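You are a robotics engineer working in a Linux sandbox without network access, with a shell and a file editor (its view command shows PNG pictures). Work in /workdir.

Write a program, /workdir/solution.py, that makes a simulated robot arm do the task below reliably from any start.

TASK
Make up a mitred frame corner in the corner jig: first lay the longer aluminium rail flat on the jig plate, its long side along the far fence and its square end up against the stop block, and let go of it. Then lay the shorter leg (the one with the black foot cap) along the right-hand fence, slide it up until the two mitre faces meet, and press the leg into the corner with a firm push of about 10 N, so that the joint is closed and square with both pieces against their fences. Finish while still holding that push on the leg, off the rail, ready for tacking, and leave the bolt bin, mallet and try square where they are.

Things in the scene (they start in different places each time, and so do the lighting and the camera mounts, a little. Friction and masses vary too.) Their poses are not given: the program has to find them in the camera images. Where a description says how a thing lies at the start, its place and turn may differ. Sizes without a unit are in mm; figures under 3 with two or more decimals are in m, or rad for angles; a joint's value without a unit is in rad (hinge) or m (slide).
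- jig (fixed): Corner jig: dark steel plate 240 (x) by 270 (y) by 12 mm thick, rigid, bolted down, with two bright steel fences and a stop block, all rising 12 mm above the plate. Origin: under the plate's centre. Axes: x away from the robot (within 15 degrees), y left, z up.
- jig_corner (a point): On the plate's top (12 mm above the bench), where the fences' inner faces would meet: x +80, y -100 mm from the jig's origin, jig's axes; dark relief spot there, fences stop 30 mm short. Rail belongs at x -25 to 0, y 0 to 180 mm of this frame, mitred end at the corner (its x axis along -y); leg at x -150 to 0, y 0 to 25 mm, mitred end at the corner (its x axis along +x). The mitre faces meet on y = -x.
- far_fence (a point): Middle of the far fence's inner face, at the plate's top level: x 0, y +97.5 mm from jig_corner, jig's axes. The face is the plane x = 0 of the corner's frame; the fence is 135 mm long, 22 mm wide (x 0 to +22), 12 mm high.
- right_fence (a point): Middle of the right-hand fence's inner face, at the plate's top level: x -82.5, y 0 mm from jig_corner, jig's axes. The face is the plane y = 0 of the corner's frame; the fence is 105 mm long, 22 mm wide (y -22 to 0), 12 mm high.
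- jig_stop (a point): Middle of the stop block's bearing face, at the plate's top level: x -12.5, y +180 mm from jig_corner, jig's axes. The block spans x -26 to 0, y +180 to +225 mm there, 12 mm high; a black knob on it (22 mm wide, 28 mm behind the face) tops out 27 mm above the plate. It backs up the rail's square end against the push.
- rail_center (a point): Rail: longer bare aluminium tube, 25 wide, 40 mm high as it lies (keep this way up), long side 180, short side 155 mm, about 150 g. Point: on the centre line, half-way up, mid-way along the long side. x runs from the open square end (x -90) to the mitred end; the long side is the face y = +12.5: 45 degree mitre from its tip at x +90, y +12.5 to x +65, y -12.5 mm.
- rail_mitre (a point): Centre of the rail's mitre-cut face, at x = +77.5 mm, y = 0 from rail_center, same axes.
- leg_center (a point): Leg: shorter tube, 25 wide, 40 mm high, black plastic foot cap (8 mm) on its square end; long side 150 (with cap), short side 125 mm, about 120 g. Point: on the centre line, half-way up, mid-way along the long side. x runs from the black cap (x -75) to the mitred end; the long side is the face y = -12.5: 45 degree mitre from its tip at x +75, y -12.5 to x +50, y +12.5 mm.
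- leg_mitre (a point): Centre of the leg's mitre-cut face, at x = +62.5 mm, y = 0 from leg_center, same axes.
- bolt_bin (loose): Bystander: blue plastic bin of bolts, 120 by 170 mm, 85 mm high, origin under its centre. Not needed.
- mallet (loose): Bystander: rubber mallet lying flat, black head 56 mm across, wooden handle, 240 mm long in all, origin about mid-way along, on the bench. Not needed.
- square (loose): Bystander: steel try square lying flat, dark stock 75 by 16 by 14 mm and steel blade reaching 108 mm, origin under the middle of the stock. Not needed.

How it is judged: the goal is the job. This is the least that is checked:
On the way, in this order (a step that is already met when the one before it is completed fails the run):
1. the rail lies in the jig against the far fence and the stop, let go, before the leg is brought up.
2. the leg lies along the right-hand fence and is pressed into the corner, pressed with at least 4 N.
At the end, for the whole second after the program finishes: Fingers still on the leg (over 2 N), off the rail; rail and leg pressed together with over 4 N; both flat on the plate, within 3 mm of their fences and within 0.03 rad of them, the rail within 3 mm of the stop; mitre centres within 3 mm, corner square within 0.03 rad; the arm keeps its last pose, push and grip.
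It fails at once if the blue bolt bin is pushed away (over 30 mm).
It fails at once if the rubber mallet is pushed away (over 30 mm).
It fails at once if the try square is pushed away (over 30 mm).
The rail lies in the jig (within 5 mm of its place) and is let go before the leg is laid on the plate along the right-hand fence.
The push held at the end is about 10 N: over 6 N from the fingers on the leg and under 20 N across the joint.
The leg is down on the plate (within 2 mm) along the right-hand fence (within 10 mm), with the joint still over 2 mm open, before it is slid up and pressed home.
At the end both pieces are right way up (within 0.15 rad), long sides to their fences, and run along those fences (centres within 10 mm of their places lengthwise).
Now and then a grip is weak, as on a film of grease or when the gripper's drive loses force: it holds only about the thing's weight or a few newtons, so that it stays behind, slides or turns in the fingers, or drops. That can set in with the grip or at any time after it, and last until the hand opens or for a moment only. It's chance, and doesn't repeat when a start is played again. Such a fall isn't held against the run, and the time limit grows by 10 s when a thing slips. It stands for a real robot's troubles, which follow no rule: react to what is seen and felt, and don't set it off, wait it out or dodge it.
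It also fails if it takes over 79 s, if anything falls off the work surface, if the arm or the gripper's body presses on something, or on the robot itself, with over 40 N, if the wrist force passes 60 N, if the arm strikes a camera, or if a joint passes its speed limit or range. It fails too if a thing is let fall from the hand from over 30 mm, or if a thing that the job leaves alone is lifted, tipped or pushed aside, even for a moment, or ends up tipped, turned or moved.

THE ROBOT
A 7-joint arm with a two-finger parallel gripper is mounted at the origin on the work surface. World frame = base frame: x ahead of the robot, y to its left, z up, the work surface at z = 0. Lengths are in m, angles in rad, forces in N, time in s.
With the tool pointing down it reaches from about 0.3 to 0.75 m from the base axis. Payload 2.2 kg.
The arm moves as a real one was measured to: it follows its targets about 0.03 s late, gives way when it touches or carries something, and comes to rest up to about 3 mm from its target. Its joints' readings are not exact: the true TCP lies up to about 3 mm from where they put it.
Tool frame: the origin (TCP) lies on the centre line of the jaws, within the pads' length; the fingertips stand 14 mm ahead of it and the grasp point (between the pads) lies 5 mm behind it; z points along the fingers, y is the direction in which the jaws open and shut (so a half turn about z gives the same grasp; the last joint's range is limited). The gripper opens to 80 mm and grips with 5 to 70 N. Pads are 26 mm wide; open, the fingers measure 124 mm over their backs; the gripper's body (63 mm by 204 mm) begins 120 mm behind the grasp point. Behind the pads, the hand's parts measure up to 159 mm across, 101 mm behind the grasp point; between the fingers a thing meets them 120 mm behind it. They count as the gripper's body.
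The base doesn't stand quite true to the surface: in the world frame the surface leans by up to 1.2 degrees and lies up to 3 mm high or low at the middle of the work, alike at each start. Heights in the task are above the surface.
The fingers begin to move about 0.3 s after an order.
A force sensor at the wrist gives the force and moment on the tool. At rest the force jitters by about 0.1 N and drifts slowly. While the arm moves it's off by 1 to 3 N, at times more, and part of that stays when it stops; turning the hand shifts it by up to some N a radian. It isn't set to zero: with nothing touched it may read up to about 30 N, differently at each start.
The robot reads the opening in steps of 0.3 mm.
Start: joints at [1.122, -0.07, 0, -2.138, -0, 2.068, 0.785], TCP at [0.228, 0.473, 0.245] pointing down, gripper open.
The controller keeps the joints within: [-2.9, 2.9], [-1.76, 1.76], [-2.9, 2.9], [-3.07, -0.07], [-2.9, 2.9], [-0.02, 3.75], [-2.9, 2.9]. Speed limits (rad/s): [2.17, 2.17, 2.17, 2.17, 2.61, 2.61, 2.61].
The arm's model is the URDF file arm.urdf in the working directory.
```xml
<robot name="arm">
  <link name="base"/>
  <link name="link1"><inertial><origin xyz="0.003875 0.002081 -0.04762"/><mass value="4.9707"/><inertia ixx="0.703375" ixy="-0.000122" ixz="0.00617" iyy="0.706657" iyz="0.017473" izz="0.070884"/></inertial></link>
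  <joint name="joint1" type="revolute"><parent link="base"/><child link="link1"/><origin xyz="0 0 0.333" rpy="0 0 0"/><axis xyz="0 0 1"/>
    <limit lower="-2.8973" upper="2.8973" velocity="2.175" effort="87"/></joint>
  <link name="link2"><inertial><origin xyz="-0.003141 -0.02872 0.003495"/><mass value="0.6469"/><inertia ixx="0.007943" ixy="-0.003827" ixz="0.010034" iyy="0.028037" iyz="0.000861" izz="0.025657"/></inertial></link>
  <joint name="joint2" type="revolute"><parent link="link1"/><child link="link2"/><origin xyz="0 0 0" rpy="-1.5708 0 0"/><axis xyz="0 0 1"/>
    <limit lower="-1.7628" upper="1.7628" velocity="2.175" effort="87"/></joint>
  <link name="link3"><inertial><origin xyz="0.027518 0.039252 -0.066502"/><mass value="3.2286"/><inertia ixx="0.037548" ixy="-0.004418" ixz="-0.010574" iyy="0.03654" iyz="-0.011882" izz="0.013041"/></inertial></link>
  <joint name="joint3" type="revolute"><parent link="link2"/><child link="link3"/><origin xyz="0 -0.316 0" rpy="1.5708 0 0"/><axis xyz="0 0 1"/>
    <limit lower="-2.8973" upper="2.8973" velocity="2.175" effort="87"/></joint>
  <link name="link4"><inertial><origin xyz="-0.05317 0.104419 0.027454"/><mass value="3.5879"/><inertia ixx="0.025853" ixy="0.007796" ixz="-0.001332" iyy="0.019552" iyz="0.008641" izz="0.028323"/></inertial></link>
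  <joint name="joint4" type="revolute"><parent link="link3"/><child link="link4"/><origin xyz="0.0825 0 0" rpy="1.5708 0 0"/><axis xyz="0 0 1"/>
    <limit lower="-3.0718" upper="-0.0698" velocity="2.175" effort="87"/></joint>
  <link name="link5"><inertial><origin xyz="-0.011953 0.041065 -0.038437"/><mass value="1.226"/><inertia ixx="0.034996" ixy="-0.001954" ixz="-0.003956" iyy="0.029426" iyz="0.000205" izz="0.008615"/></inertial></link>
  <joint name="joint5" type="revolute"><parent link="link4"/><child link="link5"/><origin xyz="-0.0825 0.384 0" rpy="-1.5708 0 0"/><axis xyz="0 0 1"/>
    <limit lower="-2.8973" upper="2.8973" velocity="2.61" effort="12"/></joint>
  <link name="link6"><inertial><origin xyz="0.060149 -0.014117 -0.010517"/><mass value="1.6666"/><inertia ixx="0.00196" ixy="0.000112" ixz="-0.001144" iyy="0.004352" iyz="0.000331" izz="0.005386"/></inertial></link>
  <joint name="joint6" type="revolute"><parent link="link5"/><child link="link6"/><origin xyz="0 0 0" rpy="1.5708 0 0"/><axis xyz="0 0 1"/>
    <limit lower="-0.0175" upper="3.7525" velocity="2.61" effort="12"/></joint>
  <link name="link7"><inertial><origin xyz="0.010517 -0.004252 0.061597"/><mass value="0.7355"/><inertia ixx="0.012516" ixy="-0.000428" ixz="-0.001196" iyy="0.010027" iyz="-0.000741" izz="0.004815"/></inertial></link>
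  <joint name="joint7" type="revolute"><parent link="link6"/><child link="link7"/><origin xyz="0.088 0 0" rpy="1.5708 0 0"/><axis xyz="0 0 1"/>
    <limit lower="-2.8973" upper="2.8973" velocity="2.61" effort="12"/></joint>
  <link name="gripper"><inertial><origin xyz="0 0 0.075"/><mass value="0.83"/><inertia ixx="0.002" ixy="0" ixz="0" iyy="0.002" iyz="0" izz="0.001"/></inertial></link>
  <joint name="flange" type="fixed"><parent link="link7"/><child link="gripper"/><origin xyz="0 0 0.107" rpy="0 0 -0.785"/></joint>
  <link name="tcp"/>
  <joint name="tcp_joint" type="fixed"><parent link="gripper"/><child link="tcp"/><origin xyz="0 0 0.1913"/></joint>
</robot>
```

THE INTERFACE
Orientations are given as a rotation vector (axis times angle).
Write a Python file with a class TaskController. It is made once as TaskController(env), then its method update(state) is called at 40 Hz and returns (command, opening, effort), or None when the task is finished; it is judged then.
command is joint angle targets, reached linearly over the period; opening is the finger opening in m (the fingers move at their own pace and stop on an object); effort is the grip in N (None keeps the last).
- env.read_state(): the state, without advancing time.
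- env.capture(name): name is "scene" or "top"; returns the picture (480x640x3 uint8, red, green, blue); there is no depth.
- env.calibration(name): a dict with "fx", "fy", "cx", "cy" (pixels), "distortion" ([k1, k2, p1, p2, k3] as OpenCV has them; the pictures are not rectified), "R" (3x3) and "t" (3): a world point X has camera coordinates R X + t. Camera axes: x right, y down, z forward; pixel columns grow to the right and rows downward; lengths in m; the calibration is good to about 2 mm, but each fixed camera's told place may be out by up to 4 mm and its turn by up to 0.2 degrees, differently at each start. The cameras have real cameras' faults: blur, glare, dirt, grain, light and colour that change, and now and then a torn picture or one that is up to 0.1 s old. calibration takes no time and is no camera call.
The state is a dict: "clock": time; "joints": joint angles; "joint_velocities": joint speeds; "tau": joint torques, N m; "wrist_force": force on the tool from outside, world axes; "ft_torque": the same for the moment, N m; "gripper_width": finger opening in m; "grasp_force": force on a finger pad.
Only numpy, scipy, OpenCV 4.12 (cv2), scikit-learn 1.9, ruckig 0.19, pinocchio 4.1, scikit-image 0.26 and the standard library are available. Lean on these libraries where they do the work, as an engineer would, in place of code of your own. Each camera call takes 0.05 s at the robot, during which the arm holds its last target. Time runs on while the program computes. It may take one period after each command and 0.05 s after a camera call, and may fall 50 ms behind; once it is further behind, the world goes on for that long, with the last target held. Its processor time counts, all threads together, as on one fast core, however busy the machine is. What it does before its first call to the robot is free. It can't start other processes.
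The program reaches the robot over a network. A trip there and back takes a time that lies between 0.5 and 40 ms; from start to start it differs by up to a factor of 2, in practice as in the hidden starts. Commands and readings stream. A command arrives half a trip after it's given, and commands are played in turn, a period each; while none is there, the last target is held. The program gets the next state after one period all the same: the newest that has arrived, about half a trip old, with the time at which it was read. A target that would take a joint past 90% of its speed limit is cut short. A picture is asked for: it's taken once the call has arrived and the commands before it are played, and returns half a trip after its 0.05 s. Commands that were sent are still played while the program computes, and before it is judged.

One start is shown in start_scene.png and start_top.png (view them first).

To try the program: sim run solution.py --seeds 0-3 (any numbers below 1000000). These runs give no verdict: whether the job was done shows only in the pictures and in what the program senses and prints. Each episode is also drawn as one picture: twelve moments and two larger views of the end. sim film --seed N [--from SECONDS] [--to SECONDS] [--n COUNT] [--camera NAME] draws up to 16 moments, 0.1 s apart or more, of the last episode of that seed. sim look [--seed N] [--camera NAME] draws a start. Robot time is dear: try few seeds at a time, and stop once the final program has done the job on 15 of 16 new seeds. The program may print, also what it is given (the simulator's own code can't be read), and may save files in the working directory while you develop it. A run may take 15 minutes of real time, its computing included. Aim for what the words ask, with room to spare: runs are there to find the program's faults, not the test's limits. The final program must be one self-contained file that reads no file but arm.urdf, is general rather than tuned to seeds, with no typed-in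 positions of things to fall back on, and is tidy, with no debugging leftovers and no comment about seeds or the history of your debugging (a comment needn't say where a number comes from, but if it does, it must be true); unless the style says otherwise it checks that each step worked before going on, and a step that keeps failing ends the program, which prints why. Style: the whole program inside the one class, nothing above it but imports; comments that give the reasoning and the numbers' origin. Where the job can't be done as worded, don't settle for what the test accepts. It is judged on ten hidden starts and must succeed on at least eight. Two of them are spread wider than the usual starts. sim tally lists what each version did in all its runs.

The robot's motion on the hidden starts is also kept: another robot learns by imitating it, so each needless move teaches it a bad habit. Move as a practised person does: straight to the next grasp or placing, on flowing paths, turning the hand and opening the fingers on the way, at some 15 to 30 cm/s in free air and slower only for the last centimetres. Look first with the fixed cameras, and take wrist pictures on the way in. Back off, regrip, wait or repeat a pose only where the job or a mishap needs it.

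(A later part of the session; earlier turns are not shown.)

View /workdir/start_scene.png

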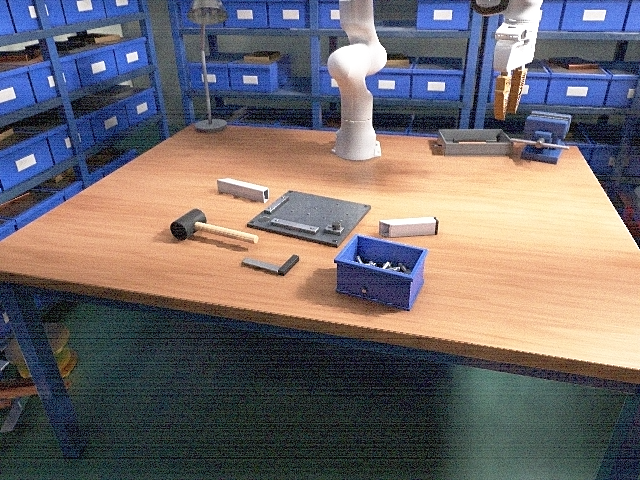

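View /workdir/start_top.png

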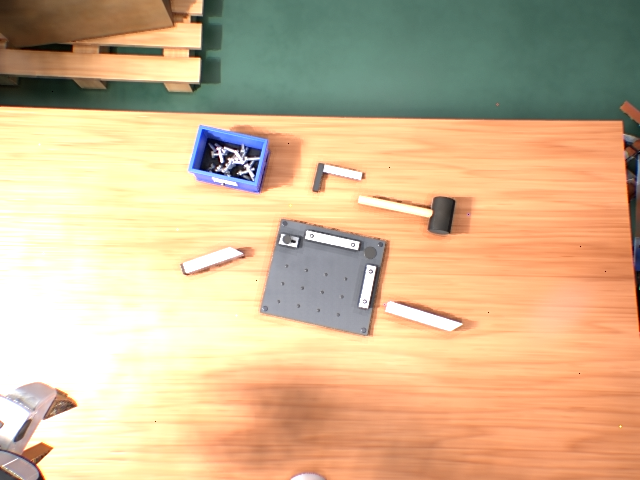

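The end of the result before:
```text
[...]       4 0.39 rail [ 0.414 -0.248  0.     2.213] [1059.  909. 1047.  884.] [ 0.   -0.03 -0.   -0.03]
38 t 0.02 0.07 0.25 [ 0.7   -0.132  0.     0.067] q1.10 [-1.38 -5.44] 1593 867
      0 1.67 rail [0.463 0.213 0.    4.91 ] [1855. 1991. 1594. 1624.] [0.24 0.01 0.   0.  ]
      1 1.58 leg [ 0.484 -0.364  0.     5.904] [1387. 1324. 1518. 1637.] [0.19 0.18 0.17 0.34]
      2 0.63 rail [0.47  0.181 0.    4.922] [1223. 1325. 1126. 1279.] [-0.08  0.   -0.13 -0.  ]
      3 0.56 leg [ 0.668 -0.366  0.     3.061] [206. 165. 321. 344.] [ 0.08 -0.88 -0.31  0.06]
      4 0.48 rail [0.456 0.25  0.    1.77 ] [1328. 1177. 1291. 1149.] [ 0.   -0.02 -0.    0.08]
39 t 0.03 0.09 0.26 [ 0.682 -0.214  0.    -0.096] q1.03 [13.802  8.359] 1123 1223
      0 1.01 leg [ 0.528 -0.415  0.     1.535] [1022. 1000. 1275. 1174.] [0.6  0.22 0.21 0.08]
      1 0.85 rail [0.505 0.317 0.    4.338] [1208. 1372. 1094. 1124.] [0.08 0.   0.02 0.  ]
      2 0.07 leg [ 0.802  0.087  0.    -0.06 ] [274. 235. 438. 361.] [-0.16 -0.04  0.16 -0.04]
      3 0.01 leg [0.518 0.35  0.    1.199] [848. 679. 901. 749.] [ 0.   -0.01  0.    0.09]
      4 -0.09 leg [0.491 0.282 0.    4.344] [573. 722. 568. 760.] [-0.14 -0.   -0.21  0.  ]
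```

```bash
cd /workdir; cat > touch.py <<'E'
import numpy as np, pickle, pinocchio as pin
class TaskController:
    def __init__(s, env):
        s.m=pin.buildModelFromUrdf('arm.urdf'); s.d=s.m.createData(); s.f=s.m.getFrameId('tcp')
        s.st=env.read_state(); s.q=s.st['joints'].copy(); s.log=[]; s.g=s.run(); s.tag=''
        s.p=s.fk(s.q).translation.copy(); s.yaw=1.122
    def fk(s,q):
        pin.framesForwardKinematics(s.m,s.d,q); return s.d.oMf[s.f].copy()
    def ik(s):
        R=pin.rpy.rpyToMatrix(np.pi,0,s.yaw); free=[0,1,3,4,5,6]
        for _ in range(4):
            T=s.fk(s.q); e=np.r_[s.p-T.translation,pin.log3(R@T.rotation.T)]
            J=pin.computeFrameJacobian(s.m,s.d,s.q,s.f,pin.LOCAL_WORLD_ALIGNED)[:,free]
            s.q[free]+=np.linalg.solve(J,e)
    def move(s,p,yaw,T):
        a,b=s.p.copy(),s.yaw; n=int(T*40)
        for i in range(1,n+1):
            u=i/n; u=u**3*(10-15*u+6*u*u); s.p=a+(np.array(p)-a)*u; s.yaw=b+(yaw-b)*u; yield
    def run(s):
        for k,(x,y) in enumerate([(.33,.42),(.62,.45),(.45,.18),(.5,-.05),(.33,-.05),(.30,-.35),(.56,-.33)]):
            s.tag='move'
            yield from s.move((x,y,.1),0,1.8)
            yield from s.move((x,y,.04 if k==3 else .028),0,.7)
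            s.tag='rest%d'%k
            for _ in range(8): yield
            f0=s.st['wrist_force'].copy(); s.tag='down%d'%k
            while s.st['wrist_force'][2]-f0[2]<10 and s.p[2]>-.01:
                s.p[2]-=.012/40; yield
            s.tag='hold%d'%k
            for _ in range(10): yield
            s.tag='up'
            yield from s.move((x,y,.1),0,.7)
        pickle.dump(s.log,open('data/touch.pkl','wb'))
    def update(s,st):
        s.st=st; T=s.fk(st['joints'])
        s.log.append(dict(st,tag=s.tag,cmd=s.p.copy(),p=T.translation.copy(),R=T.rotation.copy(),qc=s.q.copy()))
        try: next(s.g)
        except StopIteration: return None
        s.ik(); return s.q.copy(),0.0,20
E
sim run touch.py --seeds 0; ls pics; cat > a.py <<'E'
import pickle,numpy as np
np.set_printoptions(precision=2,suppress=True,linewidth=200)
L=pickle.load(open('data/touch.pkl','rb'))
for k in range(7):
    r=[l for l in L if l['tag']=='rest%d'%k][-1]; h=[l for l in L if l['tag']=='hold%d'%k][-1]
    D=[l for l in L if l['tag']=='down%d'%k]
    print(k,'rest err',(r['p']-r['cmd'])*1e3,'F',r['wrist_force'],r['ft_torque'],'hold p',h['p']*1e3,'err',(h['p']-h['cmd'])*1e3,'dF',h['wrist_force']-r['wrist_force'])
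    if k in(1,3):
      for l in D[::4]: print('   ',round(l['clock'],3),l['cmd'][2:]*1e3,(l['p']-l['cmd'])*1e3,l['p'][2:]*1e3,l['wrist_force']-r['wrist_force'],l['ft_torque']-r['ft_torque'])
print([(round(l['clock'],2),round(l['gripper_width']*1e3,1),round(l['grasp_force'],1)) for l in L[:70:3]])
E
python3 a.py
```

```text
seed 0: ran (39.77 s)
  peaks (forces smoothed over 0.04 s; joint_speed as a share of its limit): {'wrist_N': 14.34, 'joint_speed': 0.63}
seed 0 drawn, picture: /workdir/pics/film_41_0.png
1 run
film_41_0.png
m_scene0.png
m_scene8.png
m_top0.png
m_top8.png
z.png
z2.png
0 rest err [ 0.64 -0.14 -0.65] F [  7.67  12.6  -22.4 ] [ 0.31 -0.2  -0.04] hold p [329.77 418.69  12.39] err [-0.23 -1.31  4.79] dF [-1.85 -2.53 11.48]
1 rest err [ 0.52 -0.13 -0.64] F [  7.49  12.58 -22.35] [ 0.31 -0.19 -0.03] hold p [619.36 449.01  11.29] err [-0.64 -0.99  5.49] dF [-2.55 -2.07 11.09]
    8.067 [27.7] [ 0.4  -0.22 -0.43] [27.27] [-0.06  0.1   0.07] [-0.02  0.01 -0.  ]
    8.167 [26.5] [ 0.17 -0.39  0.49] [26.99] [-0.06 -0.08  0.44] [ 0.01 -0.   -0.  ]
    8.267 [25.3] [-0.21 -0.67  0.6 ] [25.9] [ 0.34 -0.04  0.27] [ 0.  0. -0.]
    8.367 [24.1] [-0.61 -0.96  0.23] [24.33] [-0.11 -0.68  0.08] [-0.01  0.01 -0.01]
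    8.467 [22.9] [-0.5  -0.88  0.26] [23.16] [-0.15 -0.17  0.3 ] [ 0.01 -0.01  0.  ]
    8.567 [21.7] [-0.54 -0.91  0.39] [22.09] [ 0.42 -0.14  0.02] [-0.  0. -0.]
    8.667 [20.5] [-0.57 -0.94  0.38] [20.88] [ 0.17 -0.5  -0.04] [-0.   -0.   -0.01]
    8.767 [19.3] [-0.59 -0.95  0.3 ] [19.6] [ 0.68 -0.08  0.1 ] [ 0.01  0.   -0.01]
    8.867 [18.1] [-0.61 -0.97  0.28] [18.38] [-0.06 -0.07 -0.08] [-0.   -0.   -0.01]
    8.967 [16.9] [-0.63 -0.98  0.31] [17.21] [-0.12 -0.56  0.67] [ 0.01 -0.   -0.  ]
    9.067 [15.7] [-0.66 -1.01  0.3 ] [16.] [-0.15 -0.38  0.27] [ 0.    0.   -0.01]
    9.167 [14.5] [-0.69 -1.03  0.27] [14.77] [ 0.24 -0.22  0.2 ] [-0.  0. -0.]
    9.267 [13.3] [-0.72 -1.05  0.25] [13.55] [ 0.51 -0.2   0.36] [ 0.    0.01 -0.01]
    9.367 [12.1] [-0.75 -1.08  0.25] [12.35] [ 0.33 -0.11  0.3 ] [ 0.01 -0.01 -0.  ]
    9.467 [10.9] [-0.62 -0.98  1.17] [12.07] [-0.58 -0.77  2.34] [-0.18  0.26  0.  ]
    9.567 [9.7] [-0.69 -1.03  2.16] [11.86] [-0.5  -0.68  4.2 ] [-0.18  0.24 -0.01]
    9.667 [8.5] [-0.68 -1.03  3.19] [11.69] [-1.08 -1.13  6.05] [-0.27  0.36 -0.  ]
    9.767 [7.3] [-0.67 -1.02  4.23] [11.53] [-1.64 -1.34  7.97] [-0.39  0.52 -0.  ]
    9.867 [6.1] [-0.66 -1.01  5.27] [11.37] [-2.   -1.79  9.69] [-0.49  0.68 -0.01]
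2 rest err [ 0.36 -0.22 -0.74] F [  7.46  12.83 -22.23] [ 0.31 -0.19 -0.03] hold p [449.01 179.19  10.76] err [-0.99 -0.81  4.36] dF [-3.12 -1.7  11.9 ]
3 rest err [ 0.24 -0.1  -0.88] F [  7.62  12.23 -22.38] [ 0.3  -0.17 -0.04] hold p [499.13 -50.04  21.61] err [-0.87 -0.04  4.41] dF [-3.    0.69 11.49]
    19.017 [39.7] [ 0.23 -0.1  -0.59] [39.11] [0.11 0.04 0.13] [0. 0. 0.]
    19.117 [38.5] [ 0.09 -0.09  0.52] [39.02] [0.14 0.13 0.58] [ 0.01 -0.03 -0.01]
    19.217 [37.3] [-0.56 -0.02  1.02] [38.32] [-0.3   0.46  0.83] [ 0.01 -0.02  0.  ]
    19.317 [36.1] [-0.97  0.01  0.84] [36.94] [-0.15  0.1   0.06] [-0.   -0.02  0.01]
    19.417 [34.9] [-0.81 -0.01  0.65] [35.55] [-0.01  0.24  0.18] [ 0.   -0.02  0.01]
    19.517 [33.7] [-0.83 -0.01  0.67] [34.37] [0.08 0.2  0.56] [ 0.02 -0.02  0.  ]
    19.617 [32.5] [-0.83 -0.01  0.78] [33.28] [0.23 0.55 0.35] [ 0.01 -0.02 -0.01]
    19.717 [31.3] [-0.84 -0.01  0.78] [32.08] [-0.26  0.27  0.63] [ 0.02 -0.02  0.01]
    19.817 [30.1] [-0.86 -0.02  0.72] [30.82] [-0.17  0.09  0.61] [ 0.01 -0.01  0.  ]
    19.917 [28.9] [-0.86 -0.02  0.72] [29.62] [0.03 0.07 0.45] [ 0.01 -0.02  0.  ]
    20.017 [27.7] [-0.87 -0.02  0.74] [28.44] [-0.    0.42  0.11] [ 0.01 -0.01  0.01]
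    20.117 [26.5] [-0.89 -0.02  0.75] [27.25] [0.19 0.19 0.43] [ 0.01 -0.02 -0.  ]
    20.217 [25.3] [-0.91 -0.02  0.73] [26.03] [-0.26  0.24  0.53] [ 0.01 -0.01  0.01]
    20.317 [24.1] [-0.93 -0.03  0.72] [24.82] [0.24 0.34 0.36] [ 0.01 -0.02 -0.  ]
    20.417 [22.9] [-0.96 -0.03  0.72] [23.62] [0.12 0.33 0.38] [ 0.01 -0.03  0.  ]
    20.517 [21.7] [-0.99 -0.03  0.72] [22.42] [-0.17  0.12  0.54] [ 0.01 -0.03 -0.  ]
    20.617 [20.5] [-0.87 -0.04  1.59] [22.09] [-1.15  0.46  4.01] [ 0.05  0.39 -0.  ]
    20.717 [19.3] [-0.92 -0.04  2.66] [21.96] [-1.24  0.37  5.68] [ 0.05  0.41 -0.  ]
    20.817 [18.1] [-0.89 -0.04  3.69] [21.79] [-1.96  0.53  8.3 ] [ 0.08  0.65 -0.  ]
4 rest err [ 0.07  0.19 -0.62] F [  7.53  12.52 -21.61] [ 0.32 -0.18 -0.04] hold p [329.09 -49.76  10.36] err [-0.91  0.24  2.76] dF [-4.24  0.86 13.28]
5 rest err [ 0.31 -0.25 -0.72] F [  7.92  12.7  -22.29] [ 0.32 -0.19 -0.04] hold p [ 299.39 -349.23    9.49] err [-0.61  0.77  3.99] dF [-2.39  2.42 11.67]
6 rest err [ 0.42 -0.15 -0.71] F [  7.61  12.41 -22.22] [ 0.3  -0.18 -0.03] hold p [ 559.03 -329.31    8.34] err [-0.97  0.69  5.24] dF [-2.57  1.55 11.24]
[(0.0, 80.6, 0.0), (0.07, 80.6, 0.0), (0.14, 80.6, 0.0), (0.22, 80.6, 0.0), (0.29, 80.6, 0.0), (0.37, 78.3, 0.0), (0.44, 71.9, 0.0), (0.52, 64.8, 0.0), (0.59, 57.5, 0.0), (0.67, 49.7, 0.0), (0.74, 42.3, 0.0), (0.82, 34.9, 0.0), (0.89, 27.2, 0.0), (0.97, 19.8, 0.0), (1.04, 12.4, 0.0), (1.12, 4.7, 0.0), (1.19, 1.0, 0.0), (1.27, 0.3, 0.0), (1.34, 0.3, 0.0), (1.42, 0.3, 0.0), (1.49, 0.3, 0.0), (1.57, 0.3, 0.0), (1.64, 0.3, 0.0), (1.72, 0.3, 0.0)]
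```

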